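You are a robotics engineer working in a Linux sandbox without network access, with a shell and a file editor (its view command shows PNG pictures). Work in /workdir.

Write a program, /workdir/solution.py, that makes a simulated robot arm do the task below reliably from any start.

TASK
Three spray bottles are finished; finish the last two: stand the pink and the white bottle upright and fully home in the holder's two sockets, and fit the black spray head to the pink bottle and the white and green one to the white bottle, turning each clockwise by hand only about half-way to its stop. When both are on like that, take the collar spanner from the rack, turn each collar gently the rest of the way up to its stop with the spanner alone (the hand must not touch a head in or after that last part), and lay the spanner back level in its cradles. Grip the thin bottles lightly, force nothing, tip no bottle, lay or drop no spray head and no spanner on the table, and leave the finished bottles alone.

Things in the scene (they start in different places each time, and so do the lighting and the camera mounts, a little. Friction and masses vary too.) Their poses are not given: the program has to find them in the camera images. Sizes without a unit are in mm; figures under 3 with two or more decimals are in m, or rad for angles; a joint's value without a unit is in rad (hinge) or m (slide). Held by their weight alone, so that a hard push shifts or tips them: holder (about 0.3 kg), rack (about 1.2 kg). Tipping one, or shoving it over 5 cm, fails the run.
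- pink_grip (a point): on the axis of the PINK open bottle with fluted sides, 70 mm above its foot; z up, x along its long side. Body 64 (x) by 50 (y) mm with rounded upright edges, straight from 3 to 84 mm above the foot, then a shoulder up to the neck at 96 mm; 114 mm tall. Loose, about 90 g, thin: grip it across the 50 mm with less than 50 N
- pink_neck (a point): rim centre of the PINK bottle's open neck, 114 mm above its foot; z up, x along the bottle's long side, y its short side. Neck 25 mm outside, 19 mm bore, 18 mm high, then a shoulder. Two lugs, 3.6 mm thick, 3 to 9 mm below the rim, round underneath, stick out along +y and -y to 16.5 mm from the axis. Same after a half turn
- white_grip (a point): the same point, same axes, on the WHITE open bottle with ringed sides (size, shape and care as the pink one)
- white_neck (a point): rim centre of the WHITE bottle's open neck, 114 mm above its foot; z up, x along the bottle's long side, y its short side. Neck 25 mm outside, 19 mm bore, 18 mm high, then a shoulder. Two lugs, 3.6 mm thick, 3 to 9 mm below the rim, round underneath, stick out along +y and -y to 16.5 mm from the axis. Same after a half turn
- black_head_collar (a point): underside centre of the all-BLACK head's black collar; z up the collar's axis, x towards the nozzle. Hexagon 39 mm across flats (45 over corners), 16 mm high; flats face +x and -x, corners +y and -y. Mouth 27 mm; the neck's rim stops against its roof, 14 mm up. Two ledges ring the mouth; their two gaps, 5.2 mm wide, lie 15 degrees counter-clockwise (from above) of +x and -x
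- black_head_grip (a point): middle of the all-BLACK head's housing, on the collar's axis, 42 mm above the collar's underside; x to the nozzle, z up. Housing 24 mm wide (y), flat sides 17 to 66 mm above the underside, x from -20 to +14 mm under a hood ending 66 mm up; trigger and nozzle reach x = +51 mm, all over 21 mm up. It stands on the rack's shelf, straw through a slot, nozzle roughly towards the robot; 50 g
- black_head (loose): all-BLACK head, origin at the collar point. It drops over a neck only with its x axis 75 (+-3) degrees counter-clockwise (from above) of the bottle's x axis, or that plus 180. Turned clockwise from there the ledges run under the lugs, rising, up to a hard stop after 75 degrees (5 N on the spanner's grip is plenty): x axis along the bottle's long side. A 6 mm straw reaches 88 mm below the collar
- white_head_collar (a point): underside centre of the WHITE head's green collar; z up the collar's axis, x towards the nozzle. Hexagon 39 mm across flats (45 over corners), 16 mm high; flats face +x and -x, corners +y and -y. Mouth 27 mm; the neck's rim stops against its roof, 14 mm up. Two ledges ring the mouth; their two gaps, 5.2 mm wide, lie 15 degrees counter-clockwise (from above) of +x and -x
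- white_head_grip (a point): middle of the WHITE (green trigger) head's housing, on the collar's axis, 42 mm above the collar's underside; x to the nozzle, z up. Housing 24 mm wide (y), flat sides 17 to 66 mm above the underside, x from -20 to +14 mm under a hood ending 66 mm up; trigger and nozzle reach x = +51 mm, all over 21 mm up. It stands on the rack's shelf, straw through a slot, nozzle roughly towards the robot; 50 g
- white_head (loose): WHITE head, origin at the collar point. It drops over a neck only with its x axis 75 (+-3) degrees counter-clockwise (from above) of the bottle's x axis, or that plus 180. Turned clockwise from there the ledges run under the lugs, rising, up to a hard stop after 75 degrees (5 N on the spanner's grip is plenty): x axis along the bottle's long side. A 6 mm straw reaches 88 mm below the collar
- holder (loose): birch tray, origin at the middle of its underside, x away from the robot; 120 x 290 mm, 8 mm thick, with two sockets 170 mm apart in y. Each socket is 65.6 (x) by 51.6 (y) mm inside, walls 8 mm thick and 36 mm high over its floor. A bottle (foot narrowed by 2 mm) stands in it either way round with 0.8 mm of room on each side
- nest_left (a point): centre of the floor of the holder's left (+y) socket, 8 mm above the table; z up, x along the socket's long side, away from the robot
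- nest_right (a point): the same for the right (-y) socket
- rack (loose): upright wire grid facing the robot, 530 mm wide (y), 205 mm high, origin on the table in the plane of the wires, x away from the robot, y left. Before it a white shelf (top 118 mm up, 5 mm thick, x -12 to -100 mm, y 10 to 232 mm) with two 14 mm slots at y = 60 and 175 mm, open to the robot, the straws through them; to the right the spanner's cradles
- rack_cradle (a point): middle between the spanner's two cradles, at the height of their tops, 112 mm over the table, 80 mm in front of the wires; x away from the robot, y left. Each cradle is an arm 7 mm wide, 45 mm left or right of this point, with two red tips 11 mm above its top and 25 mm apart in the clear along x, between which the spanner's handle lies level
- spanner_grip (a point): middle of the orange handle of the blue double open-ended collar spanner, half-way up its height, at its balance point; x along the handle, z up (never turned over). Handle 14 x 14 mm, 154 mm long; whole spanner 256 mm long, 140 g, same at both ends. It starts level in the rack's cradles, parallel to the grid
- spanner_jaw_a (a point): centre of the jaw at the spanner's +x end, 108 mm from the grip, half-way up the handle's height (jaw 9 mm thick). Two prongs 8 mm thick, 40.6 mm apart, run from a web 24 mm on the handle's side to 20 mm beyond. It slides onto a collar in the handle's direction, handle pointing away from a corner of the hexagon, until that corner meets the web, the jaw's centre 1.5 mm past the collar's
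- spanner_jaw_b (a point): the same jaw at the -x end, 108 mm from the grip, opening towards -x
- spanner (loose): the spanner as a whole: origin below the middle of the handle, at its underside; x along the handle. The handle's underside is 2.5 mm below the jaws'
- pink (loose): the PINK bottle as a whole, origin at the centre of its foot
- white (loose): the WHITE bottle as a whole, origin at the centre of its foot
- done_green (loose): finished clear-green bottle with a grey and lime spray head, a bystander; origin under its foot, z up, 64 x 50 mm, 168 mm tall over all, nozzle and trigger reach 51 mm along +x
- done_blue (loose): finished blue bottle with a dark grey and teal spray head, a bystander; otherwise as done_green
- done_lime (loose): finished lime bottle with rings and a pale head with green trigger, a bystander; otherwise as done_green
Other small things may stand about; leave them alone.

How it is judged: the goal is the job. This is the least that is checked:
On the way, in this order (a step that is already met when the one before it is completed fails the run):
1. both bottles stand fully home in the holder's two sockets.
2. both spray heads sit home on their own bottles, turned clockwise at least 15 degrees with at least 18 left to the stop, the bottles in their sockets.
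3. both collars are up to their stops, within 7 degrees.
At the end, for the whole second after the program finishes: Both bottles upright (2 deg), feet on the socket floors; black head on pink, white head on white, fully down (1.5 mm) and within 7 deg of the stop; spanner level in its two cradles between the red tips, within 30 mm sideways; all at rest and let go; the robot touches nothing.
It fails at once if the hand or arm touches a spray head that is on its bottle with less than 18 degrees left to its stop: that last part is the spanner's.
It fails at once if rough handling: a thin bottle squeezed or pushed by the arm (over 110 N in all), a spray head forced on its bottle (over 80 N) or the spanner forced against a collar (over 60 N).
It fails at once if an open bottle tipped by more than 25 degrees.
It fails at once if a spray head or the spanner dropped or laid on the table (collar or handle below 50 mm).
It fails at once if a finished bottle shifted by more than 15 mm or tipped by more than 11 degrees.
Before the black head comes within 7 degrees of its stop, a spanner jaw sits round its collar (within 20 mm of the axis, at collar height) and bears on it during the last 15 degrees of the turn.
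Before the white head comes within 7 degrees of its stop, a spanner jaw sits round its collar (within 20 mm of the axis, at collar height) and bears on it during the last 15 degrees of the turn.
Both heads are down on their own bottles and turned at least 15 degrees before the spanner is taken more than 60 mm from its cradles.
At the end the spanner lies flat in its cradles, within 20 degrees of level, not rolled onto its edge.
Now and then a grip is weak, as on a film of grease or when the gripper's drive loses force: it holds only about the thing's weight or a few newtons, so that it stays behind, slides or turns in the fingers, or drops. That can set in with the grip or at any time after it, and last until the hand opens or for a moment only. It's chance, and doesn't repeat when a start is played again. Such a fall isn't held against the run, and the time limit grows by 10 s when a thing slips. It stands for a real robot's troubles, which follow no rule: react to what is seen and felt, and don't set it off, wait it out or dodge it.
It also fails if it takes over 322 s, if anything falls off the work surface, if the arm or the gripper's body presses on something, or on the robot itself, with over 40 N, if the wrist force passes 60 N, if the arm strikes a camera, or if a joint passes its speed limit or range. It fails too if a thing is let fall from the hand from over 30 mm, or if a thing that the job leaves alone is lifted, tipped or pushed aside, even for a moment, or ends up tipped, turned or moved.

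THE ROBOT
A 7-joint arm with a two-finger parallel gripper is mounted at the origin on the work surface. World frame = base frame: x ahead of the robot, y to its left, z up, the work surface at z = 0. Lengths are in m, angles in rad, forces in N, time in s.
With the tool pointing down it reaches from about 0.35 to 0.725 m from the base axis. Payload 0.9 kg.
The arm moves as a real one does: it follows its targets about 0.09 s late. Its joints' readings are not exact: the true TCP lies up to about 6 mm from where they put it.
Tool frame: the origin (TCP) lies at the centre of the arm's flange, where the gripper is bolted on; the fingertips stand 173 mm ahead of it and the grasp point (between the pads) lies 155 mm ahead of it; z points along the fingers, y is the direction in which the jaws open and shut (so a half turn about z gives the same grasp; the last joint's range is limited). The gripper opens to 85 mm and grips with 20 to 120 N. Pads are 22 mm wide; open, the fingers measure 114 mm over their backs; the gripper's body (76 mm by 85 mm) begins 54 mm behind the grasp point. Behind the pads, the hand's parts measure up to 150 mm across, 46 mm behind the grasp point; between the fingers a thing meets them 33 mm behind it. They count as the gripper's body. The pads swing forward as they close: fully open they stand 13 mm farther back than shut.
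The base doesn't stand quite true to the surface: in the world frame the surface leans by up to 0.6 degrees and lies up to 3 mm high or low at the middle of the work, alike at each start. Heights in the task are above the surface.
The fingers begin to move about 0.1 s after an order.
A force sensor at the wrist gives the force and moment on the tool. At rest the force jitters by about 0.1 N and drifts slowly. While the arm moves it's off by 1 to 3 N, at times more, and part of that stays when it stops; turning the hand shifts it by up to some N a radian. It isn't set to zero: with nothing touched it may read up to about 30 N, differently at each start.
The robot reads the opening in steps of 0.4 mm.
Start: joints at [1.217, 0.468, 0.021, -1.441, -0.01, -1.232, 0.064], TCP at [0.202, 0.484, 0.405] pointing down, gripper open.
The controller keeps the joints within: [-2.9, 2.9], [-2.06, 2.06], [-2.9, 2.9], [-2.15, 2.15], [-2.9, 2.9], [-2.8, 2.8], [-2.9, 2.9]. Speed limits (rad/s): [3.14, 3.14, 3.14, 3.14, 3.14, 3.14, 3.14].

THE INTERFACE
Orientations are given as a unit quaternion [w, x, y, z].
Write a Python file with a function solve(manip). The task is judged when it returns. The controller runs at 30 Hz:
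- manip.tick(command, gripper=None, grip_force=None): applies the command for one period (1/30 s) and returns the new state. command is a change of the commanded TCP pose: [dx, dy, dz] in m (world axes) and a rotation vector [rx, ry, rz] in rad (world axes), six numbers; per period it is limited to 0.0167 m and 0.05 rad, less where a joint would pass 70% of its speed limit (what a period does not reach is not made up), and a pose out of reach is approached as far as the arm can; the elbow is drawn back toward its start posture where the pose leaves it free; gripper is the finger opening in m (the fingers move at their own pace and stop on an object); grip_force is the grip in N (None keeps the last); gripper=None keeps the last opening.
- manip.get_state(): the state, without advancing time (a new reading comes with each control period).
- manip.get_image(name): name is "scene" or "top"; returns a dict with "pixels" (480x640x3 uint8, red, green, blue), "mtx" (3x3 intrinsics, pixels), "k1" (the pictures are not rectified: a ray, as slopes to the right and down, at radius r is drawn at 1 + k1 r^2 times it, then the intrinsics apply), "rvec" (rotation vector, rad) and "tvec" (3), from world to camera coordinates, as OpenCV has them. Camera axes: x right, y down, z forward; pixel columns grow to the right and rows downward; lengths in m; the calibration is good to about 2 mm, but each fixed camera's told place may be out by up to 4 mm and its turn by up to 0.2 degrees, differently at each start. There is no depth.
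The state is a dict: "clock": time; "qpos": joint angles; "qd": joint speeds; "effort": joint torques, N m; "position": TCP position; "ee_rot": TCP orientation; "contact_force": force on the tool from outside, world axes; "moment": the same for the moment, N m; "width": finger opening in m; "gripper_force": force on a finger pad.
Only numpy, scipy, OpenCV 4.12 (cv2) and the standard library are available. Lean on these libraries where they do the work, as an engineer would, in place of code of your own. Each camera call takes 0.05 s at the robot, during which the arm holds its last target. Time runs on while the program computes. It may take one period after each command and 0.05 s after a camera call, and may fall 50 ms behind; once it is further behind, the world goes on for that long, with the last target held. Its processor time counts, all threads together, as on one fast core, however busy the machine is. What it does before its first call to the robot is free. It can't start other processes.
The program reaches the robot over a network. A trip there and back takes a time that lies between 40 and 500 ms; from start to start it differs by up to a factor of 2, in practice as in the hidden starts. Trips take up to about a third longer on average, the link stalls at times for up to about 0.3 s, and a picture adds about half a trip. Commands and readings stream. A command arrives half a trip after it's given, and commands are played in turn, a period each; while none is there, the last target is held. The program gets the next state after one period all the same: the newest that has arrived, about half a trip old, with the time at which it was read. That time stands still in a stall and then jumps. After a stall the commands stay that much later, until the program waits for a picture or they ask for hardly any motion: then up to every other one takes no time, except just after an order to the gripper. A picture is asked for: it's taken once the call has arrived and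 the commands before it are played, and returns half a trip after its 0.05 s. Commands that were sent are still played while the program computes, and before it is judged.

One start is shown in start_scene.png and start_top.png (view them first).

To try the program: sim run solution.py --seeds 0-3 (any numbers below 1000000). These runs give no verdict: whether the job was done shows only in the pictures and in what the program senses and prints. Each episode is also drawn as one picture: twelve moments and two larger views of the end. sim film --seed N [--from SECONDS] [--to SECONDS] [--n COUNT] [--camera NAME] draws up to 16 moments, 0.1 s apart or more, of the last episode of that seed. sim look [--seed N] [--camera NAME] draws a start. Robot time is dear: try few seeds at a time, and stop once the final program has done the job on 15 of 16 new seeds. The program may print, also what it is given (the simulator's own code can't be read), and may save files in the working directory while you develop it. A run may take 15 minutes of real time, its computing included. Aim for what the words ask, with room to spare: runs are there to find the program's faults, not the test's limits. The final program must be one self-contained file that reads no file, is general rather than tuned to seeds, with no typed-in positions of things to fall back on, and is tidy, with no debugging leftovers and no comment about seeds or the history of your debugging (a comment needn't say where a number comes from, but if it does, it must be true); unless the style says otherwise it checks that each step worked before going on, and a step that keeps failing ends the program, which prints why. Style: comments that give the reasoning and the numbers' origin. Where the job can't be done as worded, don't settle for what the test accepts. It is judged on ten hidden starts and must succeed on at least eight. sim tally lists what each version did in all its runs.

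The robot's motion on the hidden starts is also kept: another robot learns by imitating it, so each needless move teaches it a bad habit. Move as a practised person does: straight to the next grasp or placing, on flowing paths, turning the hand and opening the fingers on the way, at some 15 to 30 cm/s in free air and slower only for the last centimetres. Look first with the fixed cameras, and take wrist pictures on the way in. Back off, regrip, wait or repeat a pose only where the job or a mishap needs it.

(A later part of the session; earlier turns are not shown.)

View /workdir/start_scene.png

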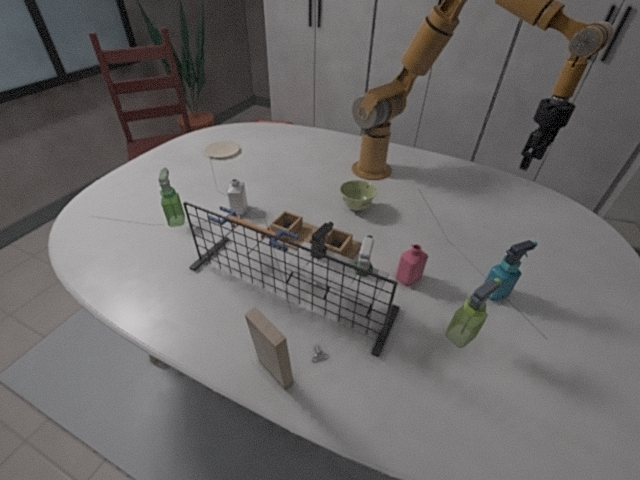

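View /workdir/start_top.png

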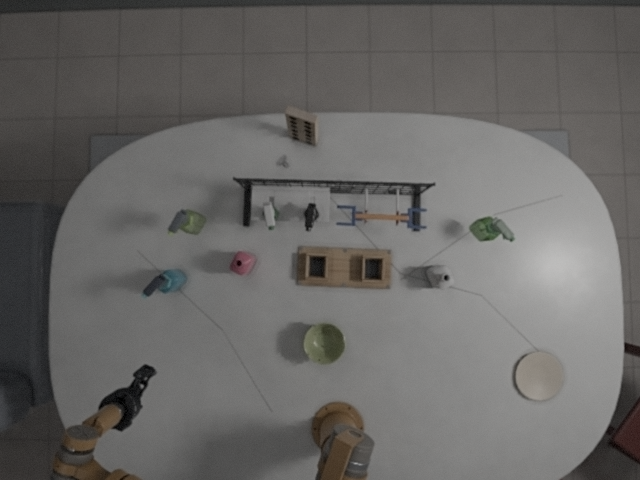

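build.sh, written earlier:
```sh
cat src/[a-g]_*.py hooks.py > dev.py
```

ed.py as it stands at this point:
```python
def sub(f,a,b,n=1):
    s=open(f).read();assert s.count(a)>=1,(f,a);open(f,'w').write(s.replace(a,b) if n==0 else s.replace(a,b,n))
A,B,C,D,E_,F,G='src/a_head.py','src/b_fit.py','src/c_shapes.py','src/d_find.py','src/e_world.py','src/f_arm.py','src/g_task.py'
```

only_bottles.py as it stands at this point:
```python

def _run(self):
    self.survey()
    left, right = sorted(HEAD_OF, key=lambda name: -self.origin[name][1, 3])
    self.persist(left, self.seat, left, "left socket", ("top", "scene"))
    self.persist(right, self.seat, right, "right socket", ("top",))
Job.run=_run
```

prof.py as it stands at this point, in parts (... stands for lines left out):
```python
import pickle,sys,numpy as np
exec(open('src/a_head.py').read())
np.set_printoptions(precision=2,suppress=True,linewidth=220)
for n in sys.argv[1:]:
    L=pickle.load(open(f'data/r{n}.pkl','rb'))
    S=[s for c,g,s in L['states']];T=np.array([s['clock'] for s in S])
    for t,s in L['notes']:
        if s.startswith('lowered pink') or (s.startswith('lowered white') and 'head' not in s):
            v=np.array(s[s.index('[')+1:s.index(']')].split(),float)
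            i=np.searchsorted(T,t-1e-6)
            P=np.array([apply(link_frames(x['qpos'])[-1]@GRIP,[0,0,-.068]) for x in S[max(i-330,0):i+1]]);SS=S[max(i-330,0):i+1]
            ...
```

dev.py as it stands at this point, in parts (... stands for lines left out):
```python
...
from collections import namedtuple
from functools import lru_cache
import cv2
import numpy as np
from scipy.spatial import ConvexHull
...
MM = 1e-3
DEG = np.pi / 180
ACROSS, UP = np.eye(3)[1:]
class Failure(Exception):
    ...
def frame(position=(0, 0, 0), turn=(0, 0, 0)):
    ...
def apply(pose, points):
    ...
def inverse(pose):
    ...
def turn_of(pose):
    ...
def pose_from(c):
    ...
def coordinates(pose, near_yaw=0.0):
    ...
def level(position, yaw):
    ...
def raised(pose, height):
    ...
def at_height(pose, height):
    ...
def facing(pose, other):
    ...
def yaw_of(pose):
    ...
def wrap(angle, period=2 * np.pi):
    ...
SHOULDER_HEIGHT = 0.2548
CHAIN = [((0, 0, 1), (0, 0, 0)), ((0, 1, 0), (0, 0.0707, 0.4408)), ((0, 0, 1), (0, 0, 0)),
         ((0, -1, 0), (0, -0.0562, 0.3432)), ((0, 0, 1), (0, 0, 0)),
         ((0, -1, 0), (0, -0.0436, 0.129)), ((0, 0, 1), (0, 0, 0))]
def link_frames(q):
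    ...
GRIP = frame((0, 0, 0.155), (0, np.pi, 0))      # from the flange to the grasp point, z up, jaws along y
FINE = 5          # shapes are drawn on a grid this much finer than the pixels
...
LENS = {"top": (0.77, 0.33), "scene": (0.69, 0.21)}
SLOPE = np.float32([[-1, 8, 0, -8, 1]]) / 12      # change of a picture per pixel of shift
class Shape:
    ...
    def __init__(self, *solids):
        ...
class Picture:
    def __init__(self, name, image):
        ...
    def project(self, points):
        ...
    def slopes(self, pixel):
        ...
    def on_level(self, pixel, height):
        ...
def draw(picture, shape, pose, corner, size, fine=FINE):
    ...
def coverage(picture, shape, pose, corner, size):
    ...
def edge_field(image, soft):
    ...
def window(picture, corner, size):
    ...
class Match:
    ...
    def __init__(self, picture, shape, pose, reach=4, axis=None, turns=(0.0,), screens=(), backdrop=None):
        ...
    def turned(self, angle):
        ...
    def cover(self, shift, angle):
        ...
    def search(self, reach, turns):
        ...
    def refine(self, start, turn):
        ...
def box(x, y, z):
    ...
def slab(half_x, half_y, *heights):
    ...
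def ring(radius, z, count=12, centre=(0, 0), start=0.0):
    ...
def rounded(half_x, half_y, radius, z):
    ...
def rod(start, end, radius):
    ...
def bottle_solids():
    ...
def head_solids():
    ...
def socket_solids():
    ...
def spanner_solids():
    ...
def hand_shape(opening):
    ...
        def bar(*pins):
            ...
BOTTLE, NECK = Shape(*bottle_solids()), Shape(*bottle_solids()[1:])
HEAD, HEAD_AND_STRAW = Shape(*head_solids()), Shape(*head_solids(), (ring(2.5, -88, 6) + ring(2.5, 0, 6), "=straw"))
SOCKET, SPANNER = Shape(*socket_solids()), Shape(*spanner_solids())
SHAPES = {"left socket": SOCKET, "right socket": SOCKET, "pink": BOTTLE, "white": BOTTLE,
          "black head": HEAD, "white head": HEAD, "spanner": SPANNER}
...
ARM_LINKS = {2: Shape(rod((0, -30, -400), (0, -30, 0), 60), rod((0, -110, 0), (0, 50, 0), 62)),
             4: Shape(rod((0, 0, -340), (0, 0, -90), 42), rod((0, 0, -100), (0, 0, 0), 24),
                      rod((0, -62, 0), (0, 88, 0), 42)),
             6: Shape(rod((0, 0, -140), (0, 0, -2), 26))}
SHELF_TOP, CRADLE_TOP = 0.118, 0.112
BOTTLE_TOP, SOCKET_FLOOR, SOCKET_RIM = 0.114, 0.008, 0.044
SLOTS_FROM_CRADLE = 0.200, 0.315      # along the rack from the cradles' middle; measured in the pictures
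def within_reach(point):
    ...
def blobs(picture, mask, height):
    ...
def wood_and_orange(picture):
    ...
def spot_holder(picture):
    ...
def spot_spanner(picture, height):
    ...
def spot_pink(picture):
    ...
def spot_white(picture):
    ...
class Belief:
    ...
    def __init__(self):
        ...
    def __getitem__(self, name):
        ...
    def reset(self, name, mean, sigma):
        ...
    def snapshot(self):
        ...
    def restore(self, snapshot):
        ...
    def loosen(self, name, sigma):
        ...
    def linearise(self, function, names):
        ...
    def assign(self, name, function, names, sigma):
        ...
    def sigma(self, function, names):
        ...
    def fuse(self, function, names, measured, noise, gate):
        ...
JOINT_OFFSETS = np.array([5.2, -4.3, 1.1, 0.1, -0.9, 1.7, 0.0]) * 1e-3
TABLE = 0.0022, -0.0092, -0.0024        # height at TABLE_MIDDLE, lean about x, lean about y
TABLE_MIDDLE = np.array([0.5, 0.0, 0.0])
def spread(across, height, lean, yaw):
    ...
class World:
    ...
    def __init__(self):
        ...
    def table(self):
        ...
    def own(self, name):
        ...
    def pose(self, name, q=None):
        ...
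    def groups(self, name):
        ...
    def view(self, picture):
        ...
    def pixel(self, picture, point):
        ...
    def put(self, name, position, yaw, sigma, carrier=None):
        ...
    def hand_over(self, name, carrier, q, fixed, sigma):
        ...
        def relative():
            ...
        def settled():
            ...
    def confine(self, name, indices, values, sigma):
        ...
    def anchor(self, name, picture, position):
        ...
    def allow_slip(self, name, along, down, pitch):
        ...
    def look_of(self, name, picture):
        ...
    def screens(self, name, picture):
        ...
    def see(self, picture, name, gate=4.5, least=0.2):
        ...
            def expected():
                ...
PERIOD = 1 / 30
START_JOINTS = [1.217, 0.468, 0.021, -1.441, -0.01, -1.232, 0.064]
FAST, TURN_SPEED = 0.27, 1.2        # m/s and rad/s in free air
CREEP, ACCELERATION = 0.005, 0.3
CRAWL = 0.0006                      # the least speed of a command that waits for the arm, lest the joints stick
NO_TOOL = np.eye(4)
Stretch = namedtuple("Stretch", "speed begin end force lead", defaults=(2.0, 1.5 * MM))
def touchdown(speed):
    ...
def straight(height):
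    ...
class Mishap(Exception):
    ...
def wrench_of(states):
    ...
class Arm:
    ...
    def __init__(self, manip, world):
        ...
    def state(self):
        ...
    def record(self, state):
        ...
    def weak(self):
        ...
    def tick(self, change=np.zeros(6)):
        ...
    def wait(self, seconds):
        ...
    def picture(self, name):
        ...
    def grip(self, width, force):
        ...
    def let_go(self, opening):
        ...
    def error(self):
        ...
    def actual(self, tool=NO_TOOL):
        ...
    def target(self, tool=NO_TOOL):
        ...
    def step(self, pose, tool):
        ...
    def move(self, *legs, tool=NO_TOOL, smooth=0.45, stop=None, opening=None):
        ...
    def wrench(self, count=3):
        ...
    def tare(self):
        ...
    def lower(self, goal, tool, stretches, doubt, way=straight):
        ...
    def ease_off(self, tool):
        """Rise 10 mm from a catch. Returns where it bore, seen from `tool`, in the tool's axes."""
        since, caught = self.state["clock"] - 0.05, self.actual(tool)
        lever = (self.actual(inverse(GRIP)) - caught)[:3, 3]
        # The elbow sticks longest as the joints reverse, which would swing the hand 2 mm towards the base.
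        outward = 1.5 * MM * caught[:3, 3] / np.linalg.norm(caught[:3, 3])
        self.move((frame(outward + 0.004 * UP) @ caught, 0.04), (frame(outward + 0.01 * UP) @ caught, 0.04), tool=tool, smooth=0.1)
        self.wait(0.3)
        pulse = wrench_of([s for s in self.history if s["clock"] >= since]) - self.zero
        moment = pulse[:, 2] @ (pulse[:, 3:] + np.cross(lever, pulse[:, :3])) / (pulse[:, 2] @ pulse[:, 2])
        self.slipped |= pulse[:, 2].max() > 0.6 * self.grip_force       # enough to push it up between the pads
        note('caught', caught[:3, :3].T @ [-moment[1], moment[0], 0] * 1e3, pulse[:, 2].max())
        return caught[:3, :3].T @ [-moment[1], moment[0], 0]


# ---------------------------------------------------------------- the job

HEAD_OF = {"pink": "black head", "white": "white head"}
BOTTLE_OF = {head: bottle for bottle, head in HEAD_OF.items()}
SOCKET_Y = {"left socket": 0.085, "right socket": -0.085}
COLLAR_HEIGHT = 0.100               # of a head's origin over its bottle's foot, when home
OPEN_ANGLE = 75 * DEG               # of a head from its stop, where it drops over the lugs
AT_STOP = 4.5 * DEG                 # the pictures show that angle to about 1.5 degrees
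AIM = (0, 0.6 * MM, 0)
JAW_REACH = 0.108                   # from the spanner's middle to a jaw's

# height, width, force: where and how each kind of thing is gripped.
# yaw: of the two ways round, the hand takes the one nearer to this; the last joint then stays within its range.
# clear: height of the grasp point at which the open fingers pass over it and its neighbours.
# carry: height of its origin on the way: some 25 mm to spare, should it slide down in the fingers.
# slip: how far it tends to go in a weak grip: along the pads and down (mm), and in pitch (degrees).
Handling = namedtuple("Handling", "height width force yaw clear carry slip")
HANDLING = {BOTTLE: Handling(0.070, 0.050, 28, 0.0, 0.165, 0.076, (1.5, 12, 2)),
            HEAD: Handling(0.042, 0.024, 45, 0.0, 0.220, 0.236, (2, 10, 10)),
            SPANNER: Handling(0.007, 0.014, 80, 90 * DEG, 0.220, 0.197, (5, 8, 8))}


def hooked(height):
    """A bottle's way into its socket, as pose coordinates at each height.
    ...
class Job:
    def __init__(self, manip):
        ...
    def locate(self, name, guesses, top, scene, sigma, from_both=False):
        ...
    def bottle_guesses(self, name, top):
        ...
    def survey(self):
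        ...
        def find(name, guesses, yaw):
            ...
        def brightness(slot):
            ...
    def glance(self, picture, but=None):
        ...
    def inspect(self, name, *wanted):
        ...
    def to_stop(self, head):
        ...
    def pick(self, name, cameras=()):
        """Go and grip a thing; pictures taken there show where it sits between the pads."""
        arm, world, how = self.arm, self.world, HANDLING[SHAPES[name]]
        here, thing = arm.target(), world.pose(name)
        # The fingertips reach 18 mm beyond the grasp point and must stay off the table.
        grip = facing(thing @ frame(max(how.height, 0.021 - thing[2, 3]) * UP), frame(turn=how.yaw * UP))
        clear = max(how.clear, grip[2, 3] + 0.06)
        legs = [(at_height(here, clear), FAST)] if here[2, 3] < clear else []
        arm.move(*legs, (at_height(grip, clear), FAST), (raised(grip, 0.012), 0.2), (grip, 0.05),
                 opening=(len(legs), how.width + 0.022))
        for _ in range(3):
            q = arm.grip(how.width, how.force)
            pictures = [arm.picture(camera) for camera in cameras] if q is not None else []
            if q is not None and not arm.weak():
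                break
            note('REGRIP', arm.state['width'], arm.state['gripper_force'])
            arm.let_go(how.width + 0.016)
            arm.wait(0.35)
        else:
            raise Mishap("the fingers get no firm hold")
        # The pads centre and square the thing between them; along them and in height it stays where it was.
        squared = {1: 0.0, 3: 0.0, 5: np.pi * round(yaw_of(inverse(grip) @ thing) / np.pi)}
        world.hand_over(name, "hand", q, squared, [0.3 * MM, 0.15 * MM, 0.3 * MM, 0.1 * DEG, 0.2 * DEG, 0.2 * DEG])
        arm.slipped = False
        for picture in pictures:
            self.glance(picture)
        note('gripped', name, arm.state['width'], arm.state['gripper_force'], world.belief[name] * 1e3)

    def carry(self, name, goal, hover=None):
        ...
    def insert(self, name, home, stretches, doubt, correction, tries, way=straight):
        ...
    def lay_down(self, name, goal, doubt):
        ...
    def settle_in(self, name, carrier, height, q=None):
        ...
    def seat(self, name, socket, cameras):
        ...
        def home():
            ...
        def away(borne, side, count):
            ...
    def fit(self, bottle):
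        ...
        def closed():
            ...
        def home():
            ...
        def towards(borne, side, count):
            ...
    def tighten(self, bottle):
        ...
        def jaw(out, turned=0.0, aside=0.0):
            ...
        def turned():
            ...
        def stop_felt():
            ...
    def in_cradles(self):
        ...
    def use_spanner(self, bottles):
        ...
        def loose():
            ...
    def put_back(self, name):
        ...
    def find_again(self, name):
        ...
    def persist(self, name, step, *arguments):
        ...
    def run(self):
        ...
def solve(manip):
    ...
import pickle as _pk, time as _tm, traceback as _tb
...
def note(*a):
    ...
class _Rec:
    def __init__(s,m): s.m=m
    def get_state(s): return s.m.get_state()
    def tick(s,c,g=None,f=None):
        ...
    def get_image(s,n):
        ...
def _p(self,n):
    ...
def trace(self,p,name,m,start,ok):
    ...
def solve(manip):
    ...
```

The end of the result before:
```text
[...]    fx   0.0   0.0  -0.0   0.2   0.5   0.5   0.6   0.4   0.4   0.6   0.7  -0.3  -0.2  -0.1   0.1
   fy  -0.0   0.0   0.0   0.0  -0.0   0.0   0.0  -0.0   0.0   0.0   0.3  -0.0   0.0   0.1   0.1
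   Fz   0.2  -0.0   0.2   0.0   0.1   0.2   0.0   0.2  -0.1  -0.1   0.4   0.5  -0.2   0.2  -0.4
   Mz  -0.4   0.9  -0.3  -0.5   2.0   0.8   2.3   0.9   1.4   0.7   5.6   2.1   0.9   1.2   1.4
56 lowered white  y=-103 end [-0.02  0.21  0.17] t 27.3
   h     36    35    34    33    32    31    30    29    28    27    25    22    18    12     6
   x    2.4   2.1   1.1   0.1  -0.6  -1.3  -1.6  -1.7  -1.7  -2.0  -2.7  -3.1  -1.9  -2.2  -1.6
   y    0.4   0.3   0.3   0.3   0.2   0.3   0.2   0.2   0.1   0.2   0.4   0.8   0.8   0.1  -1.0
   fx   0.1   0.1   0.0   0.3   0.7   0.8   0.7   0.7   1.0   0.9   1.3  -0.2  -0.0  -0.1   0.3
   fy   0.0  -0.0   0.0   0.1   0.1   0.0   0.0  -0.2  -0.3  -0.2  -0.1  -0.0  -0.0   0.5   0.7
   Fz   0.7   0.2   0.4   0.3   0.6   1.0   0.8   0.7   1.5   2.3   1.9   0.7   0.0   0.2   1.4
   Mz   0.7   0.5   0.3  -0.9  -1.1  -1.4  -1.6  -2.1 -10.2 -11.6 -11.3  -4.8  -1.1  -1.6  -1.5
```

```bash
cd /workdir && export OMP_NUM_THREADS=1 && cat src/e_world.py; cat show.py; python3 - <<'E'
import pickle,numpy as np
exec(open('src/a_head.py').read())
np.set_printoptions(precision=2,suppress=True,linewidth=220)
L=pickle.load(open('data/r53.pkl','rb'))
for t,s in L['notes']:
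    if 'gripped' in s: print(t,s)
for f in L['fits']:
    P=f['poses']
    y=lambda n: '%s %.2f'%(n,wrap(yaw_of(P[n]),np.pi)/DEG) if n in P else ''
    print('%.1f'%f['t'],f['cam'],f['name'],f['ok'],'%.2f'%f['q'],f['su'],'|',y('left socket'),y('hand'),y('pink'),y('white'))
E
```

```text
# ---------------------------------------------------------------- what is known of the cell

class Belief:
    """Extended Kalman filter over named groups of numbers."""

    def __init__(self):
        self.mean, self.cov, self.slots = np.zeros(0), np.zeros((0, 0)), {}

    def __getitem__(self, name):
        return self.mean[self.slots[name]]

    def reset(self, name, mean, sigma):
        if name not in self.slots:
            self.slots[name] = len(self.mean) + np.arange(len(mean))
            self.mean, self.cov = np.pad(self.mean, (0, len(mean))), np.pad(self.cov, (0, len(mean)))
        self.assign(name, lambda: np.array(mean, float), [], sigma)

    def snapshot(self):
        return self.mean.copy(), self.cov.copy(), dict(self.slots)

    def restore(self, snapshot):
        self.mean, self.cov, self.slots = (part.copy() for part in snapshot)

    def loosen(self, name, sigma):
        self.cov[self.slots[name], self.slots[name]] += np.square(sigma)

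    def linearise(self, function, names):
        value = function()
        jacobian = np.zeros((len(value), len(self.mean)))
        for k in (k for name in names for k in self.slots[name]):
            self.mean[k] += 1e-6
            jacobian[:, k] = (function() - value) / 1e-6
            self.mean[k] -= 1e-6
        return value, jacobian

    def assign(self, name, function, names, sigma):
        """Replace a group by a function of the named groups, give or take sigma."""
        change = np.eye(len(self.mean))
        self.mean[self.slots[name]], change[self.slots[name]] = self.linearise(function, names)
        self.cov = change @ self.cov @ change.T
        self.loosen(name, sigma)

    def sigma(self, function, names):
        jacobian = self.linearise(function, names)[1]
        return np.sqrt(np.diag(jacobian @ self.cov @ jacobian.T))

    def fuse(self, function, names, measured, noise, gate):
        """Take in a measurement, unless it lies more than `gate` standard deviations from the expected."""
        expected, jacobian = self.linearise(function, names)
        weight = np.linalg.inv(jacobian @ self.cov @ jacobian.T + noise)
        surprise = measured - expected
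        self.last = surprise, np.sqrt(surprise @ weight @ surprise)
        if surprise @ weight @ surprise > gate ** 2:
            return False
        gain = self.cov @ jacobian.T @ weight
        self.mean += gain @ surprise
        self.cov -= gain @ jacobian @ self.cov
        self.cov = (self.cov + self.cov.T) / 2
        return True


# Calibration that is alike at every start, from a joint fit of many pictures of the hand and the things.
JOINT_OFFSETS = np.array([5.2, -4.3, 1.1, 0.1, -0.9, 1.7, 0.0]) * 1e-3
TABLE = 0.0022, -0.0092, -0.0024        # height at TABLE_MIDDLE, lean about x, lean about y
TABLE_MIDDLE = np.array([0.5, 0.0, 0.0])


def spread(across, height, lean, yaw):
    """Standard deviations of pose coordinates, from mm and degrees."""
    return np.array([across * MM, across * MM, height * MM, lean * DEG, lean * DEG, yaw * DEG])


class World:
    """Poses of the hand and the things over the table, estimated together with the cameras' and joints' errors.

    The fits have about 1 mm of room while cameras and arm are out by several; seeing hand and things in the
    same pictures makes those errors cancel. Each thing's pose is kept relative to what carries it: the table
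    (None), the hand or another thing."""

    def __init__(self):
        self.belief, self.carrier = Belief(), {}
        self.backdrop = None        # the first scene picture: it shows what is behind a held thing
        self.belief.reset("joints", JOINT_OFFSETS, 0.5e-3)
        self.belief.reset("table", TABLE, [0.4 * MM, 0.5e-3, 1e-3])
        for camera in LENS:
            self.belief.reset(camera, np.zeros(6), [2 * MM] * 3 + [0.1 * DEG] * 3)

    def table(self):
        height, *lean = self.belief["table"]
        return frame(TABLE_MIDDLE + height * UP, (*lean, 0)) @ frame(-TABLE_MIDDLE)

    def own(self, name):
        return pose_from(self.belief[name])

    def pose(self, name, q=None):
        """Pose over the table of a thing or of the grasp point ("hand"), which needs the joints' readings."""
        if name is None:
            return np.eye(4)
        if name == "hand":
            return inverse(self.table()) @ link_frames(q + self.belief["joints"])[-1] @ GRIP
        return self.pose(self.carrier[name], q) @ self.own(name)

    def groups(self, name):
        """The numbers on which a pose depends."""
        if name == "hand":
            return ["joints", "table"]
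        return [name] + self.groups(self.carrier[name]) if name in self.carrier else []

    def view(self, picture):
        """From the table's frame to the camera's."""
        error = self.belief[picture.name]
        return frame(error[:3], error[3:]) @ picture.told @ self.table()

    def pixel(self, picture, point):
        return picture.project(apply(self.view(picture), point))

    def put(self, name, position, yaw, sigma, carrier=None):
        self.carrier[name] = carrier
        self.belief.reset(name, [*position, 0, 0, yaw], sigma)

    def hand_over(self, name, carrier, q, fixed, sigma):
        """Give a thing a new carrier, whose touch sets the coordinates listed in `fixed` (index: value)."""
        def relative():
            return inverse(self.pose(carrier, q)) @ self.pose(name, q)
        yaw = yaw_of(relative())

        def settled():
            return np.array([fixed.get(k, c) for k, c in enumerate(coordinates(relative(), yaw))], float)
        self.belief.assign(name, settled, set(self.groups(name) + self.groups(carrier)), sigma)
        self.carrier[name] = carrier

    def confine(self, name, indices, values, sigma):
        """Take in that a fit holds some of a thing's coordinates near the given values."""
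        self.belief.fuse(lambda: self.belief[name][indices], [name], values, np.diag(np.square(sigma)), np.inf)

    def anchor(self, name, picture, position):
        """Take in that a thing was spotted in a picture, to within a pixel, whatever the camera's errors."""
        self.belief.fuse(lambda: self.pixel(picture, self.pose(name)[:3, 3]), [name, picture.name, "table"],
                         picture.project(apply(picture.told, position)), 0.6 ** 2 * np.eye(2), np.inf)

    def allow_slip(self, name, along, down, pitch):
        """A held thing may have slid and turned between the pads (standard deviations in mm and degrees)."""
        self.belief.reset("slip", np.zeros(6), [along * MM, 0, down * MM, 0, pitch * DEG, 0])
        self.belief.assign(name, lambda: coordinates(pose_from(self.belief["slip"]) @ self.own(name), self.belief[name][5]),
                           [name, "slip"], np.zeros(6))

    def look_of(self, name, picture):
        """What to fit: the shape, the axis about which it may have turned, and the fit's scatter (pixels, degrees)."""
        from_top = picture.name == "top"
        if name == "hand":
            return hand_shape(round(picture.opening / MM)), None, (0.2 if from_top else 0.15, 0)
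        shape, carrier = SHAPES[name], self.carrier[name]
        if carrier == "hand":       # it can only turn about the jaws' axis, and much of it is hidden
            return (HEAD_AND_STRAW, ACROSS, (0.2, 0.4)) if shape is HEAD else (shape, ACROSS, (0.35, 0.3 if shape is SPANNER else 1.5))
        if shape is BOTTLE and carrier is not None:
            return NECK, None, (0.15, 0)
        return shape, None if shape is SOCKET else UP, (0.12, 0.3 if shape is SPANNER else 1.2 if from_top else 4.0)

    def screens(self, name, picture):
        """Shapes, with poses in the camera's frame, that may hide part of the named thing."""
        view, links = self.view(picture), link_frames(picture.q + self.belief["joints"])
        others = [other for other in SHAPES if other in self.carrier and other not in self.groups(name)]
        found = [(SHAPES[other], view @ self.pose(other, picture.q)) for other in others]
        found += [(shape, view @ inverse(self.table()) @ links[k]) for k, shape in ARM_LINKS.items()]
        if name != "hand":
            found.append((self.look_of("hand", picture)[0], view @ self.pose("hand", picture.q)))
        return found

    def see(self, picture, name, gate=4.5, least=0.2):
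        """Fit a thing's shape to a picture, searching as widely as its pose is in doubt, and take the result in.

        Returns the fit's quality, or 0 if no fit of at least that quality lies within the gate."""
        shape, axis, (scatter, turn_scatter) = self.look_of(name, picture)
        groups, before = {picture.name, "table", *self.groups(name)}, self.belief.snapshot()
        for first in (True, False):
            start = self.pose(name, picture.q)

            def expected():
                pose = self.pose(name, picture.q)
                turn = [] if axis is None else [turn_of(inverse(start) @ pose) @ axis]
                return np.r_[self.pixel(picture, apply(pose, shape.centre)), turn]
            doubt = 2.5 * self.belief.sigma(expected, groups)
            steps = round(doubt[2:].sum() / (8 * DEG))
            match = Match(picture, shape, self.view(picture) @ start, int(np.clip(doubt[:2].max() + 1, 2, 12)),
                          axis, np.arange(-steps, steps + 1) * 8 * DEG, self.screens(name, picture),
                          self.backdrop if self.carrier.get(name) == "hand" else None)
            measured = np.r_[match.pixel, match.turn][:len(doubt)]
            # The fit's own error estimate counts neighbouring pixels as independent, hence the factor.
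            noise = 12 * match.cov + np.diag(np.square([scatter, scatter, turn_scatter * DEG][:len(doubt)]))
            # A fit that started far off saw the shape from the wrong angle: it only leads to a second one.
            rough = first and np.any(np.abs(measured - expected()) > [2, 2, 3 * DEG][:len(doubt)])
            self.belief.last = np.zeros(2), -1
            good = match.quality > least and np.trace(match.cov[:2, :2]) < 0.25 ** 2
            taken = good and self.belief.fuse(expected, groups, measured, noise * (25 if rough else 1), gate)
            trace(self, picture, name, match, start, taken)
            if not taken:
                self.belief.restore(before)
                return 0.0
            if not rough:
                return match.quality


import pickle,sys,numpy as np,cv2
from plot import plot
np.set_printoptions(precision=2,suppress=True,linewidth=200)
L=pickle.load(open(f'data/r{sys.argv[2]}.pkl','rb'));a=[float(x) for x in sys.argv[3:]]
t0,t1=(a+[0,999])[:2] if len(a)!=1 else (a[0],999)
def sheet(T,fn,W=1900):
    out=np.zeros((9000,W,3),np.uint8);x=y=h=0
    for t in T:
        t=t[:,:W]
        if x+t.shape[1]>W: x=0;y+=h+4;h=0
        out[y:y+t.shape[0],x:x+t.shape[1]]=t;x+=t.shape[1]+4;h=max(h,t.shape[0])
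    cv2.imwrite(fn,out[:y+h,:,::-1])
if sys.argv[1]=='f':
    S=[s for s in L['states'] if t0<=s[2]['clock']<=t1];g=lambda k:np.array([s[2][k] for s in S]);t=g('clock')
    P=g('position');v=np.linalg.norm([s[0][:3] for s in S],axis=1)*30
    plot('pics/p.png',t,[('xy',(P-P[-1])[:,:2]*1e3),('z',P[:,2]*1e3),('v',v),('F',g('contact_force')-g('contact_force')[0]),('M',g('moment')-g('moment')[0]),('w',g('width')*1e3),('gf',g('gripper_force'))],H=190)
if sys.argv[1] in'mt':
    T=[]
    for f in L['fits']:
        if t0<=f['t']<=t1:
            print('%.1f %-5s %-10s %d q%.2f d%.1f'%(f['t'],f['cam'],f['name'],f['ok'],f['q'],f['d']),f['su'],f['sd']/np.array([1,1,.01745])[:len(f['sd'])])
            im=np.hstack([f['seen'],f['synth']]);z=3 if im.shape[1]>110 else 4
            im=cv2.resize((255*(im.clip(0,260)/260)**.5).astype(np.uint8),None,fx=z,fy=z,interpolation=cv2.INTER_NEAREST)
            cv2.putText(im,'%.0f %s'%(f['t'],f['name']),(2,12),0,.45,(255,0,0));T.append(im)
    if sys.argv[1]=='m':sheet(T,'pics/p.png')
if sys.argv[1]=='i':
    T=[]
    for n,im,s in L['pics']:
        if t0<=s['clock']<=t1:
            c=im['pixels'][130:340,190:500] if n=='top' else im['pixels'][110:320,190:500]
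            c=cv2.resize((255*(c/210.).clip(0,1)**.8).astype(np.uint8),None,fx=2,fy=2,interpolation=cv2.INTER_CUBIC);cv2.putText(c,'%.1f'%s['clock'],(2,16),0,.6,(255,0,0));T.append(c)
    sheet(T,'pics/p.png')
5.6167 gripped pink 0.05036 28.52 [  0.67   0.   -68.87   0.    -1.64   0.  ]
23.775 gripped white 0.05036 29.73 [  0.58   0.   -69.7    0.    -0.05   0.  ]
0.7 top left socket True 0.71 [ 0.38 -0.42] | left socket -3.84   
0.7 top right socket True 0.67 [-0.11 -0.16] | left socket -3.69   
0.7 top spanner True 0.56 [ 0.27 -0.42 -0.68] | left socket -3.69   
0.9 scene spanner True 0.44 [ 1.7   0.42 -0.23] | left socket -3.68   
0.9 top black head True 0.64 [-0.31 -1.18 -6.14] | left socket -3.68   
1.0 top black head True 0.63 [ 0.02 -0.05 -1.47] | left socket -3.68   
1.0 scene black head True 0.61 [ 0.42 -0.85  1.03] | left socket -3.60   
1.0 top white head True 0.74 [-0.13 -0.29 -4.86] | left socket -3.60   
1.0 top white head True 0.75 [ 0.03  0.05 -0.31] | left socket -3.60   
1.0 scene white head True 0.52 [ 0.02 -0.01 -0.05] | left socket -3.60   
1.1 top pink True 0.35 [ 0.03  0.1  21.74] | left socket -3.60  pink 20.36 
1.1 top pink True 0.37 [ 0.05  0.05 -0.22] | left socket -3.60  pink 20.14 
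1.2 scene pink True 0.45 [0.01 0.21 3.19] | left socket -3.61  pink 20.16 
1.2 scene pink True 0.45 [0.   0.19 2.94] | left socket -3.62  pink 20.59 
1.4 top white True 0.34 [ -0.06   0.5  -12.91] | left socket -3.62  pink 20.59 white -12.09
1.4 top white True 0.35 [-0.06  0.28  0.05] | left socket -3.61  pink 20.59 white -12.02
1.5 scene white True 0.39 [ 0.51 -0.11 -6.13] | left socket -3.62  pink 20.59 white -12.06
1.6 scene white True 0.39 [ 0.43 -0.13 -5.01] | left socket -3.65  pink 20.60 white -12.72
1.6 scene hand True 0.62 [0.27 0.12] | left socket -3.64  pink 20.61 white -12.72
1.6 scene left socket True 0.54 [ 0.5  -0.15] | left socket -3.49  pink 20.61 white -12.72
1.6 scene right socket True 0.64 [ 0.31 -0.16] | left socket -3.67  pink 20.61 white -12.71
1.7 top hand True 0.75 [-0.32  0.25] | left socket -3.66  pink 20.60 white -12.72
5.4 top hand True 0.74 [0.04 0.26] | left socket -3.65  pink 20.57 white -12.72
5.5 top left socket True 0.66 [ 0.12 -0.32] | left socket -3.77  pink 20.57 white -12.72
5.5 top right socket True 0.67 [ 0.07 -0.11] | left socket -3.72  pink 20.57 white -12.71
5.6 scene hand True 0.75 [-0.24 -0.09] | left socket -3.70  pink 20.57 white -12.71
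5.6 scene left socket True 0.56 [ 0.23 -0.06] | left socket -3.66  pink 20.58 white -12.71
5.6 scene right socket True 0.65 [ 0.17 -0.09] | left socket -3.71  pink 20.57 white -12.71
8.2 scene hand True 0.67 [-0.35 -0.29] | left socket -3.70  pink -3.77 white -12.70
8.2 scene left socket False 0.27 [0. 0.] | left socket -3.70  pink -3.77 white -12.70
8.2 scene right socket True 0.63 [ 0.15 -0.03] | left socket -3.73  pink -3.77 white -12.70
8.3 scene pink True 0.54 [-0.5  -0.61  0.51] | left socket -3.72  pink -3.77 white -12.70
23.7 top hand True 0.72 [0.71 0.82] | left socket -1.79  pink -3.60 white -12.75
23.8 top right socket True 0.40 [-0.12 -0.78] | left socket -1.01  pink -3.54 white -12.75
23.8 top pink True 0.37 [ 0.02 -0.02] | left socket -1.02  pink -3.54 white -12.75
26.3 scene hand True 0.76 [0.09 0.1 ] | left socket -1.02  pink -3.54 white -1.18
26.4 scene right socket True 0.51 [ 0.32 -1.17] | left socket -1.38  pink -3.57 white -1.18
26.4 scene pink True 0.49 [0.05 0.2 ] | left socket -1.41  pink -3.57 white -1.18
26.4 scene white True 0.50 [-0.15  0.1  -0.2 ] | left socket -1.40  pink -3.57 white -1.18
35.1 top hand True 0.74 [0.21 0.15] | left socket -1.40  pink -3.57 white -1.45
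35.1 top right socket False 0.38 [0. 0.] | left socket -1.40  pink -3.57 white -1.45
35.1 top pink True 0.36 [ 0.48 -1.45] | left socket -2.38  pink -4.55 white -1.45
36.9 scene hand True 0.76 [0.11 0.01] | left socket -2.38  pink -4.55 white -2.41
36.9 scene right socket True 0.51 [ 0.55 -2.03] | left socket -3.79  pink -5.95 white -2.41
36.9 scene right socket True 0.50 [-0.08 -1.49] | left socket -5.29  pink -7.43 white -2.41
36.9 scene pink True 0.50 [0.46 0.41] | left socket -5.27  pink -7.40 white -2.41
37.0 scene white True 0.47 [-0.13  0.19  0.19] | left socket -5.27  pink -7.41 white -2.41
45.9 top hand False 0.00 [0. 0.] | left socket -5.27  pink -7.41 white -5.32
45.9 top right socket True 0.42 [ 0.03 -0.54] | left socket -4.88  pink -7.02 white -5.32
45.9 top pink True 0.35 [ 0.49 -1.32] | left socket -6.15  pink -8.29 white -5.32
47.7 scene hand True 0.74 [0.18 0.2 ] | left socket -6.15  pink -8.29 white -6.26
47.7 scene right socket True 0.40 [ 0.63 -0.45] | left socket -6.42  pink -8.56 white -6.26
47.7 scene pink True 0.47 [-0.24  0.11] | left socket -6.53  pink -8.68 white -6.26
47.8 scene white True 0.47 [-0.25  0.13 -0.49] | left socket -6.53  pink -8.68 white -6.26
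59.3 top hand True 0.82 [-0.18  0.14] | left socket -7.61  pink -9.78 white -6.64
59.3 top pink True 0.36 [ 0.4  -0.84] | left socket -8.40  pink -10.58 white -6.71
59.3 top white False 0.00 [0. 0.] | left socket -8.40  pink -10.58 white -6.71
```

```bash
cd /workdir && export OMP_NUM_THREADS=1 && python3 - <<'E'
import pickle,numpy as np,glob
exec(open('src/a_head.py').read())
np.set_printoptions(precision=2,suppress=True,linewidth=220)
for n in range(15,57):
    try: L=pickle.load(open(f'data/r{n}.pkl','rb'))
    except Exception as e: continue
    S=[s for c,g,s in L['states']];T=np.array([s['clock'] for s in S])
    key=__import__('hashlib').md5(np.array(L['pics'][0][1]['tvec']).tobytes()).hexdigest()[:4]
    N=L['notes']
    for k,(t,s) in enumerate(N):
        w=s.split()
        if w[0]=='gripped' and w[1] in('pink','white') and w[2]!='head':
            nx=[(t2,s2) for t2,s2 in N[k:] if s2.startswith('lowered')]
            if not nx: continue
            t2,s2=nx[0];v=np.array(s2[s2.index('[')+1:s2.index(']')].split(),float)
            i,j=np.searchsorted(T,[t,t2])
            Mz=np.array([x['moment'][2] for x in S[i:j]]);z=np.array([apply(link_frames(x['qpos'])[-1]@GRIP,[0,0,-.068])[2] for x in S[i:j]]);h=(z-z[-1])*1e3+v[2]
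            a=np.where(h>38)[0][-1] if (h>38).any() else 0
            m=(Mz-Mz[a-2:a+3].mean())[a:][h[a:]>27.6]
            sc=[f['su'][2] for f in L['fits'] if f['name']==w[1] and f['cam']=='scene' and f['t']<3 and f['ok']]
            yw=[wrap(yaw_of(f['poses'][w[1]]),np.pi)/DEG for f in L['fits'] if f['t']<3 and w[1] in f['poses']][-1]
            print(n,key,w[1].ljust(5),'w',' '.join('%.1f'%(S[x]['width']*1e3) for x in np.linspace(i,j-1,5).astype(int)),'h %.0f'%v[2],'side %+d'%np.sign(S[j]['position'][1]),'Mz %+.0f'%(100*m[np.abs(m).argmax()] if len(m) else 0),'yaw %.0f'%yw,'scene su %.1f'%(sc[-1] if sc else np.nan))
E
```

```text
15 aede pink  w 49.6 49.6 49.6 49.6 49.6 h 32 side +1 Mz +1 yaw -15 scene su -1.9
15 aede white w 49.6 49.6 49.6 49.6 49.6 h 36 side -1 Mz +1 yaw -6 scene su -2.3
16 fa58 white w 50.0 50.0 50.0 50.0 50.0 h 32 side +1 Mz -1 yaw 2 scene su 2.7
16 fa58 pink  w 50.4 50.4 50.4 50.4 50.4 h 36 side -1 Mz -1 yaw 30 scene su 2.2
17 70a6 pink  w 49.6 49.6 49.6 49.6 49.6 h 32 side +1 Mz +1 yaw -1 scene su -1.6
17 70a6 white w 49.6 49.6 49.2 49.2 49.2 h 31 side -1 Mz +2 yaw 25 scene su 2.6
18 aede pink  w 49.6 49.6 49.6 49.6 49.6 h 0 side +1 Mz +2 yaw -15 scene su -1.9
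18 aede white w 49.6 49.6 49.6 49.6 49.6 h 0 side -1 Mz +2 yaw -6 scene su -2.3
19 e379 white w 49.6 49.6 49.6 49.6 49.6 h 34 side +1 Mz -2 yaw 29 scene su -1.9
19 e379 pink  w 49.6 49.6 49.6 49.6 49.6 h 0 side -1 Mz -3 yaw -31 scene su 0.3
20 6234 white w 49.6 49.6 49.6 49.6 49.6 h 0 side +1 Mz -2 yaw 31 scene su 2.2
20 6234 pink  w 50.0 50.0 50.0 50.0 50.0 h -0 side -1 Mz +3 yaw -23 scene su -2.3
21 fa58 white w 50.0 50.0 50.0 50.0 50.0 h 0 side +1 Mz -2 yaw 2 scene su 2.7
21 fa58 pink  w 50.4 50.4 50.4 50.4 50.4 h 35 side -1 Mz +2 yaw 30 scene su 2.2
21 fa58 pink  w 49.6 49.6 49.6 49.6 49.6 h 0 side -1 Mz -4 yaw 30 scene su 2.2
22 e379 white w 49.6 49.6 49.6 49.6 49.6 h 0 side +1 Mz +10 yaw 29 scene su -1.9
22 e379 pink  w 49.6 49.6 49.6 49.6 49.6 h 0 side -1 Mz -6 yaw -31 scene su 0.3
23 8649 white w 49.6 49.6 49.6 49.6 49.6 h 0 side +1 Mz +4 yaw 22 scene su -1.5
23 8649 pink  w 49.6 49.6 49.6 49.6 49.6 h 0 side -1 Mz -2 yaw -1 scene su -0.2
24 f043 white w 49.6 49.6 49.6 49.6 49.6 h 0 side +1 Mz +2 yaw 6 scene su 2.1
24 f043 pink  w 50.4 50.4 50.4 50.4 50.4 h 31 side -1 Mz -12 yaw 30 scene su 1.8
24 f043 pink  w 50.0 50.0 50.0 50.0 50.0 h -0 side -1 Mz -11 yaw 30 scene su 1.8
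25 fa58 white w 50.0 50.0 50.0 50.0 50.0 h 0 side +1 Mz -4 yaw 2 scene su 2.7
25 fa58 pink  w 50.4 70.1 72.0 50.4 50.4 h 32 side -1 Mz -8 yaw 30 scene su 2.2
25 fa58 pink  w 50.4 50.4 50.4 50.4 50.4 h 32 side -1 Mz -8 yaw 30 scene su 2.2
25 fa58 pink  w 50.0 50.0 50.0 50.0 50.0 h 31 side -1 Mz -9 yaw 30 scene su 2.2
25 fa58 pink  w 49.6 49.6 49.6 49.6 49.6 h 1 side -1 Mz +2 yaw 30 scene su 2.2
26 8649 white w 49.6 49.6 49.6 49.6 49.6 h 0 side +1 Mz +3 yaw 22 scene su -1.5
26 8649 pink  w 49.6 49.6 49.6 49.6 49.6 h 0 side -1 Mz +3 yaw -1 scene su -0.2
27 f043 white w 49.6 49.6 49.6 49.6 49.6 h 0 side +1 Mz +3 yaw 6 scene su 2.1
27 f043 pink  w 50.4 50.4 50.4 50.4 50.4 h 0 side -1 Mz -15 yaw 30 scene su 1.8
28 fa58 white w 50.0 50.0 50.0 50.0 50.0 h 0 side +1 Mz -3 yaw 2 scene su 2.7
28 fa58 pink  w 50.4 50.4 50.4 50.4 50.4 h 33 side -1 Mz -2 yaw 30 scene su 2.2
28 fa58 pink  w 49.6 49.6 49.6 49.6 49.6 h 0 side -1 Mz -4 yaw 30 scene su 2.2
29 15b5 pink  w 50.0 50.0 50.0 50.0 50.0 h 0 side +1 Mz -2 yaw -7 scene su 0.6
30 02f7 pink  w 50.0 50.0 50.0 50.0 50.0 h 0 side +1 Mz -2 yaw 1 scene su 0.6
30 02f7 white w 49.6 49.6 49.6 49.6 49.6 h 1 side -1 Mz -2 yaw 7 scene su -0.0
31 fa58 white w 50.0 50.0 50.0 50.0 50.0 h 0 side +1 Mz -2 yaw 2 scene su 2.7
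31 fa58 pink  w 50.4 50.4 50.4 50.4 50.4 h 30 side -1 Mz -18 yaw 30 scene su 2.2
32 ccad white w 50.4 50.4 50.4 50.4 50.4 h 35 side +1 Mz -1 yaw 30 scene su -1.1
32 ccad white w 49.6 49.6 49.6 49.6 49.6 h 1 side +1 Mz +12 yaw 30 scene su -1.1
32 ccad pink  w 50.4 50.4 50.4 50.4 50.4 h 31 side -1 Mz -18 yaw 23 scene su 1.8
33 ccad white w 50.4 50.4 50.4 50.4 50.4 h 35 side +1 Mz -2 yaw 29 scene su -9.0
33 ccad pink  w 49.6 49.6 49.6 49.6 49.6 h 34 side -1 Mz +7 yaw 25 scene su -0.9
34 02f7 pink  w 50.4 50.4 50.4 50.4 50.4 h 0 side +1 Mz -9 yaw -0 scene su 2.7
34 02f7 white w 49.6 49.6 49.6 49.6 49.6 h 0 side -1 Mz -3 yaw 7 scene su 6.3
35 15b5 pink  w 50.0 50.0 50.0 50.0 50.0 h 0 side +1 Mz -2 yaw -7 scene su 0.1
35 15b5 white w 50.4 50.4 50.4 50.4 50.4 h 0 side -1 Mz -16 yaw 23 scene su 2.8
36 690a pink  w 49.6 49.6 49.6 49.6 49.6 h 1 side +1 Mz +3 yaw 31 scene su 1.1
36 690a white w 49.6 49.6 49.6 49.6 49.6 h 0 side -1 Mz -2 yaw 5 scene su -1.5
37 1fc8 white w 49.6 49.6 49.6 49.6 49.6 h -0 side +1 Mz +6 yaw -19 scene su -0.5
37 1fc8 pink  w 50.0 50.0 50.0 50.0 50.0 h 0 side -1 Mz +6 yaw -1 scene su -4.0
38 7e0b pink  w 49.6 49.6 49.6 49.6 49.6 h 0 side +1 Mz +3 yaw -6 scene su -1.7
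38 7e0b white w 50.7 50.7 50.7 50.7 50.7 h 34 side -1 Mz +2 yaw -10 scene su 0.4
39 3aaa white w 50.0 50.0 50.0 50.0 50.0 h 0 side +1 Mz -2 yaw 2 scene su 6.8
39 3aaa pink  w 49.6 49.6 49.6 49.6 49.6 h 0 side -1 Mz +2 yaw -35 scene su -1.0
40 ccad white w 50.4 50.4 50.4 50.4 50.4 h 34 side +1 Mz +4 yaw 29 scene su -9.0
40 ccad pink  w 49.6 49.6 49.6 49.6 49.6 h 1 side -1 Mz -3 yaw 25 scene su -0.9
42 acb9 white w 50.0 50.0 50.0 50.0 50.0 h 0 side +1 Mz +1 yaw -0 scene su 0.2
42 acb9 pink  w 49.6 49.6 49.6 49.6 49.6 h 28 side -1 Mz +11 yaw -0 scene su 0.4
43 e612 pink  w 49.6 49.6 49.6 49.6 49.6 h -0 side +1 Mz +2 yaw -32 scene su -3.5
43 e612 white w 49.6 49.6 49.6 49.6 51.1 h 35 side -1 Mz -2 yaw 9 scene su 2.1
44 3905 pink  w 49.6 49.6 49.6 49.6 49.6 h 0 side +1 Mz +3 yaw -1 scene su -1.3
44 3905 white w 50.0 50.0 50.0 50.0 50.0 h 34 side -1 Mz -2 yaw 34 scene su -1.5
45 bbda white w 49.6 49.6 49.6 49.6 51.8 h 41 side +1 Mz +7 yaw -27 scene su -0.5
46 1ba1 white w 49.6 49.6 49.6 49.6 49.6 h 0 side +1 Mz +3 yaw -26 scene su -0.5
46 1ba1 pink  w 50.0 49.6 49.6 49.6 49.6 h -3 side -1 Mz +2 yaw 1 scene su 0.7
47 acb9 white w 50.0 50.0 50.0 50.0 50.0 h 0 side +1 Mz +1 yaw -0 scene su 0.2
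47 acb9 pink  w 49.6 49.6 49.6 49.6 49.6 h -0 side -1 Mz -2 yaw -0 scene su 0.4
48 4e17 pink  w 50.4 50.4 50.4 50.4 50.4 h 28 side +1 Mz -16 yaw 21 scene su 2.9
48 4e17 white w 50.4 50.4 50.4 50.4 50.4 h 34 side -1 Mz +3 yaw -13 scene su -5.0
48 4e17 white w 50.4 50.4 50.4 50.4 50.4 h 35 side -1 Mz -1 yaw -13 scene su -5.0
49 bbda white w 49.6 49.6 49.6 49.6 49.6 h 0 side +1 Mz +8 yaw -27 scene su -0.5
49 bbda pink  w 50.0 50.0 50.0 50.0 50.0 h 27 side -1 Mz +13 yaw -6 scene su -2.7
50 2ae5 pink  w 49.6 49.6 49.6 49.6 49.6 h 28 side +1 Mz +2 yaw 29 scene su 0.5
50 2ae5 white w 50.0 50.0 50.0 50.0 50.0 h 0 side -1 Mz -15 yaw -20 scene su -1.6
51 ccad white w 49.6 49.6 49.6 49.6 49.6 h 27 side +1 Mz +3 yaw 29 scene su -9.0
51 ccad pink  w 49.6 49.6 49.6 49.6 49.6 h 28 side -1 Mz +4 yaw 25 scene su -0.9
52 4e17 pink  w 50.4 50.4 50.4 50.4 50.4 h 31 side +1 Mz -14 yaw 21 scene su 2.9
52 4e17 pink  w 50.0 50.0 50.0 50.0 50.0 h -0 side +1 Mz -4 yaw 21 scene su 2.9
52 4e17 white w 50.4 50.4 50.4 50.4 50.4 h 31 side -1 Mz +13 yaw -13 scene su -5.0
52 4e17 white w 50.4 50.4 50.4 50.4 50.4 h 31 side -1 Mz +10 yaw -13 scene su -5.0
53 4e17 pink  w 50.4 50.4 50.4 50.4 50.4 h 26 side +1 Mz -10 yaw 21 scene su 2.9
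53 4e17 white w 50.4 50.4 50.4 50.4 50.4 h 35 side -1 Mz -2 yaw -13 scene su -5.0
54 ccad white w 50.4 50.4 50.4 50.4 50.4 h 0 side +1 Mz +18 yaw 29 scene su -9.0
54 ccad pink  w 49.6 49.6 49.6 49.6 49.6 h 1 side -1 Mz -3 yaw 25 scene su -0.9
55 bbda white w 49.6 49.6 49.6 49.6 49.6 h 0 side +1 Mz +2 yaw -27 scene su -0.5
55 bbda pink  w 50.0 50.0 50.0 50.0 50.0 h -0 side -1 Mz +5 yaw -6 scene su -2.7
56 2ae5 pink  w 49.6 49.6 49.6 49.6 49.6 h 0 side +1 Mz +2 yaw 29 scene su 0.5
56 2ae5 white w 50.0 50.0 50.0 50.0 50.0 h 0 side -1 Mz -13 yaw -20 scene su -1.6
```

```bash
cd /workdir && export OMP_NUM_THREADS=1 && python3 - <<'E'
import pickle,collections
C=collections.defaultdict(collections.Counter)
for n in range(15,57):
    try: L=pickle.load(open(f'data/r{n}.pkl','rb'))
    except Exception as e: continue
    for t,s in L['notes']:
        w=s.split()
        if w[0]=='gripped':
            if w[2]=='head': C['head'][w[3]]+=1
            elif w[1]=='spanner': C['sp'][w[2]]+=1
print(C)
from ed import *
sub(G,'''# yaw: of''','''# aside: friction locks a wide thing askew if both pads meet it at once; met by one pad first, it is pushed square.
# yaw: of''')
sub(G,'"height width force yaw clear','"height width force aside yaw clear')
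sub(G,"0.050, 28, 0.0,","0.050, 28, 0.004, 0.0,")
sub(G,"0.024, 45, 0.0,","0.024, 45, 0.0, 0.0,")
sub(G,"0.014, 80, 90","0.014, 80, 0.0, 90")
sub(G,'''        clear = max(how.clear, grip''','''        grip = grip @ frame(how.aside * ACROSS)
        clear = max(how.clear, grip''')
E
sh build.sh
cat > sq.py <<'E'

def _run(self):
    self.survey()
    arm,world=self.arm,self.world
    for name in HEAD_OF:
        self.pick(name); arm.let_go(0.074); arm.wait(0.2)
        sgn=1
        for off in (2,2,3,3,4,4,6,6):
            for err in (3*(1 if sgn>0 else -1)*(1 if name=='pink' else -1),):
                sgn=-sgn
                arm.move((arm.target()@level((0,sgn*off*MM,0),err*DEG),0.05,0.3),smooth=0.2);arm.wait(0.3)
                arm.tare();k=len(_L['states'])
                arm.grip(0.05,28);arm.wait(0.2)
                W=wrench_of([s[2] for s in _L['states'][k:]])-arm.zero
                note(name,'off',sgn*off,'err',err,'w',arm.state['width']*1e3,W[-1],np.abs(W[:,:3]).max(0))
                arm.let_go(0.074);arm.wait(0.3)
        world.hand_over(name,None,arm.state['qpos'],{},spread(1,1,1,1))
Job.run=_run
E
cat dev.py sq.py > exp.py; sim run exp.py --seeds 23
```

```text
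defaultdict(<class 'collections.Counter'>, {'head': Counter({'0.0235': 49}), 'sp': Counter({'0.01268': 18, '0.01231': 5, '0.01306': 1, '0.01156': 1})})
seed 23: ran (44.03 s, 1.01 s of it while the program computed)
  peaks (forces smoothed over 0.04 s; joint_speed as a share of its limit): {'wrist_N': 20.59, 'joint_speed': 0.2}
  printed:
    4.6 gripped pink 0.04998 29.88 [  0.1    0.   -68.91   0.    -1.47   0.  ]
    6.5 pink off -2 err 3 w 49.61 [ 0.42 -0.01  1.52  0.02  0.02 -0.01] [0.93 1.26 2.36]
    8.7 pink off 2 err -3 w 49.98 [-1.21 -0.87  8.53 -0.18  0.21  0.03] [1.21 1.25 8.53]
    10.7 pink off -3 err 3 w 49.61 [ 0.18 -0.2  -0.41  0.    0.   -0.02] [2.11 0.71 3.68]
    12.7 pink off 3 err -3 w 49.98 [ 0.08  0.03  0.05 -0.05 -0.03  0.01] [1.7  1.26 2.01]
    14.7 pink off -4 err 3 w 49.61 [ 0.04  0.1  -0.96 -0.01  0.01 -0.01] [0.32 0.55 1.14]
    16.8 pink off 4 err -3 w 49.61 [-0.16 -0.48  1.05 -0.07  0.1  -0.01] [0.43 0.61 1.3 ]
    18.7 pink off -6 err 3 w 49.61 [ 0.01 -0.36 -0.78 -0.03  0.01 -0.02] [1.4  1.   5.31]
    20.8 pink off 6 err -3 w 49.61 [-0.1  -0.15 -0.84 -0.    0.01  0.02] [0.31 0.92 3.05]
    25.9 gripped white 0.05036 30.43 [ -0.2    0.   -69.39   0.    -0.79   0.  ]
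    27.8 white off -2 err -3 w 49.98 [-1.51  1.45 10.09  0.37  0.19  0.01] [ 2.28  1.45 10.09]
    29.8 white off 2 err 3 w 49.61 [-0.1   0.35  0.8   0.03  0.12 -0.  ] [1.77 1.7  2.11]
    31.8 white off -3 err -3 w 49.98 [-0.49  0.12  0.81  0.02  0.12  0.  ] [0.49 0.56 7.28]
    33.8 white off 3 err 3 w 49.61 [-0.03  0.15 -1.22 -0.    0.01 -0.01] [0.74 1.05 2.05]
    35.8 white off -4 err -3 w 49.61 [-0.94 -0.35  2.05 -0.07  0.1   0.01] [0.96 1.06 8.08]
    37.8 white off 4 err 3 w 49.61 [ 0.01  0.17 -0.01 -0.    0.    0.01] [0.62 0.56 5.24]
    39.7 white off -6 err -3 w 49.61 [-0.28  0.44  0.41  0.08 -0.01  0.  ] [0.79 1.74 2.72]
    41.9 white off 6 err 3 w 49.61 [ 0.09  0.16 -1.09  0.01  0.01  0.01] [0.46 1.04 1.27]
    done
    log 57 4e17
seed 23 drawn, picture: /workdir/pics/film_112_23.png
1 run
```

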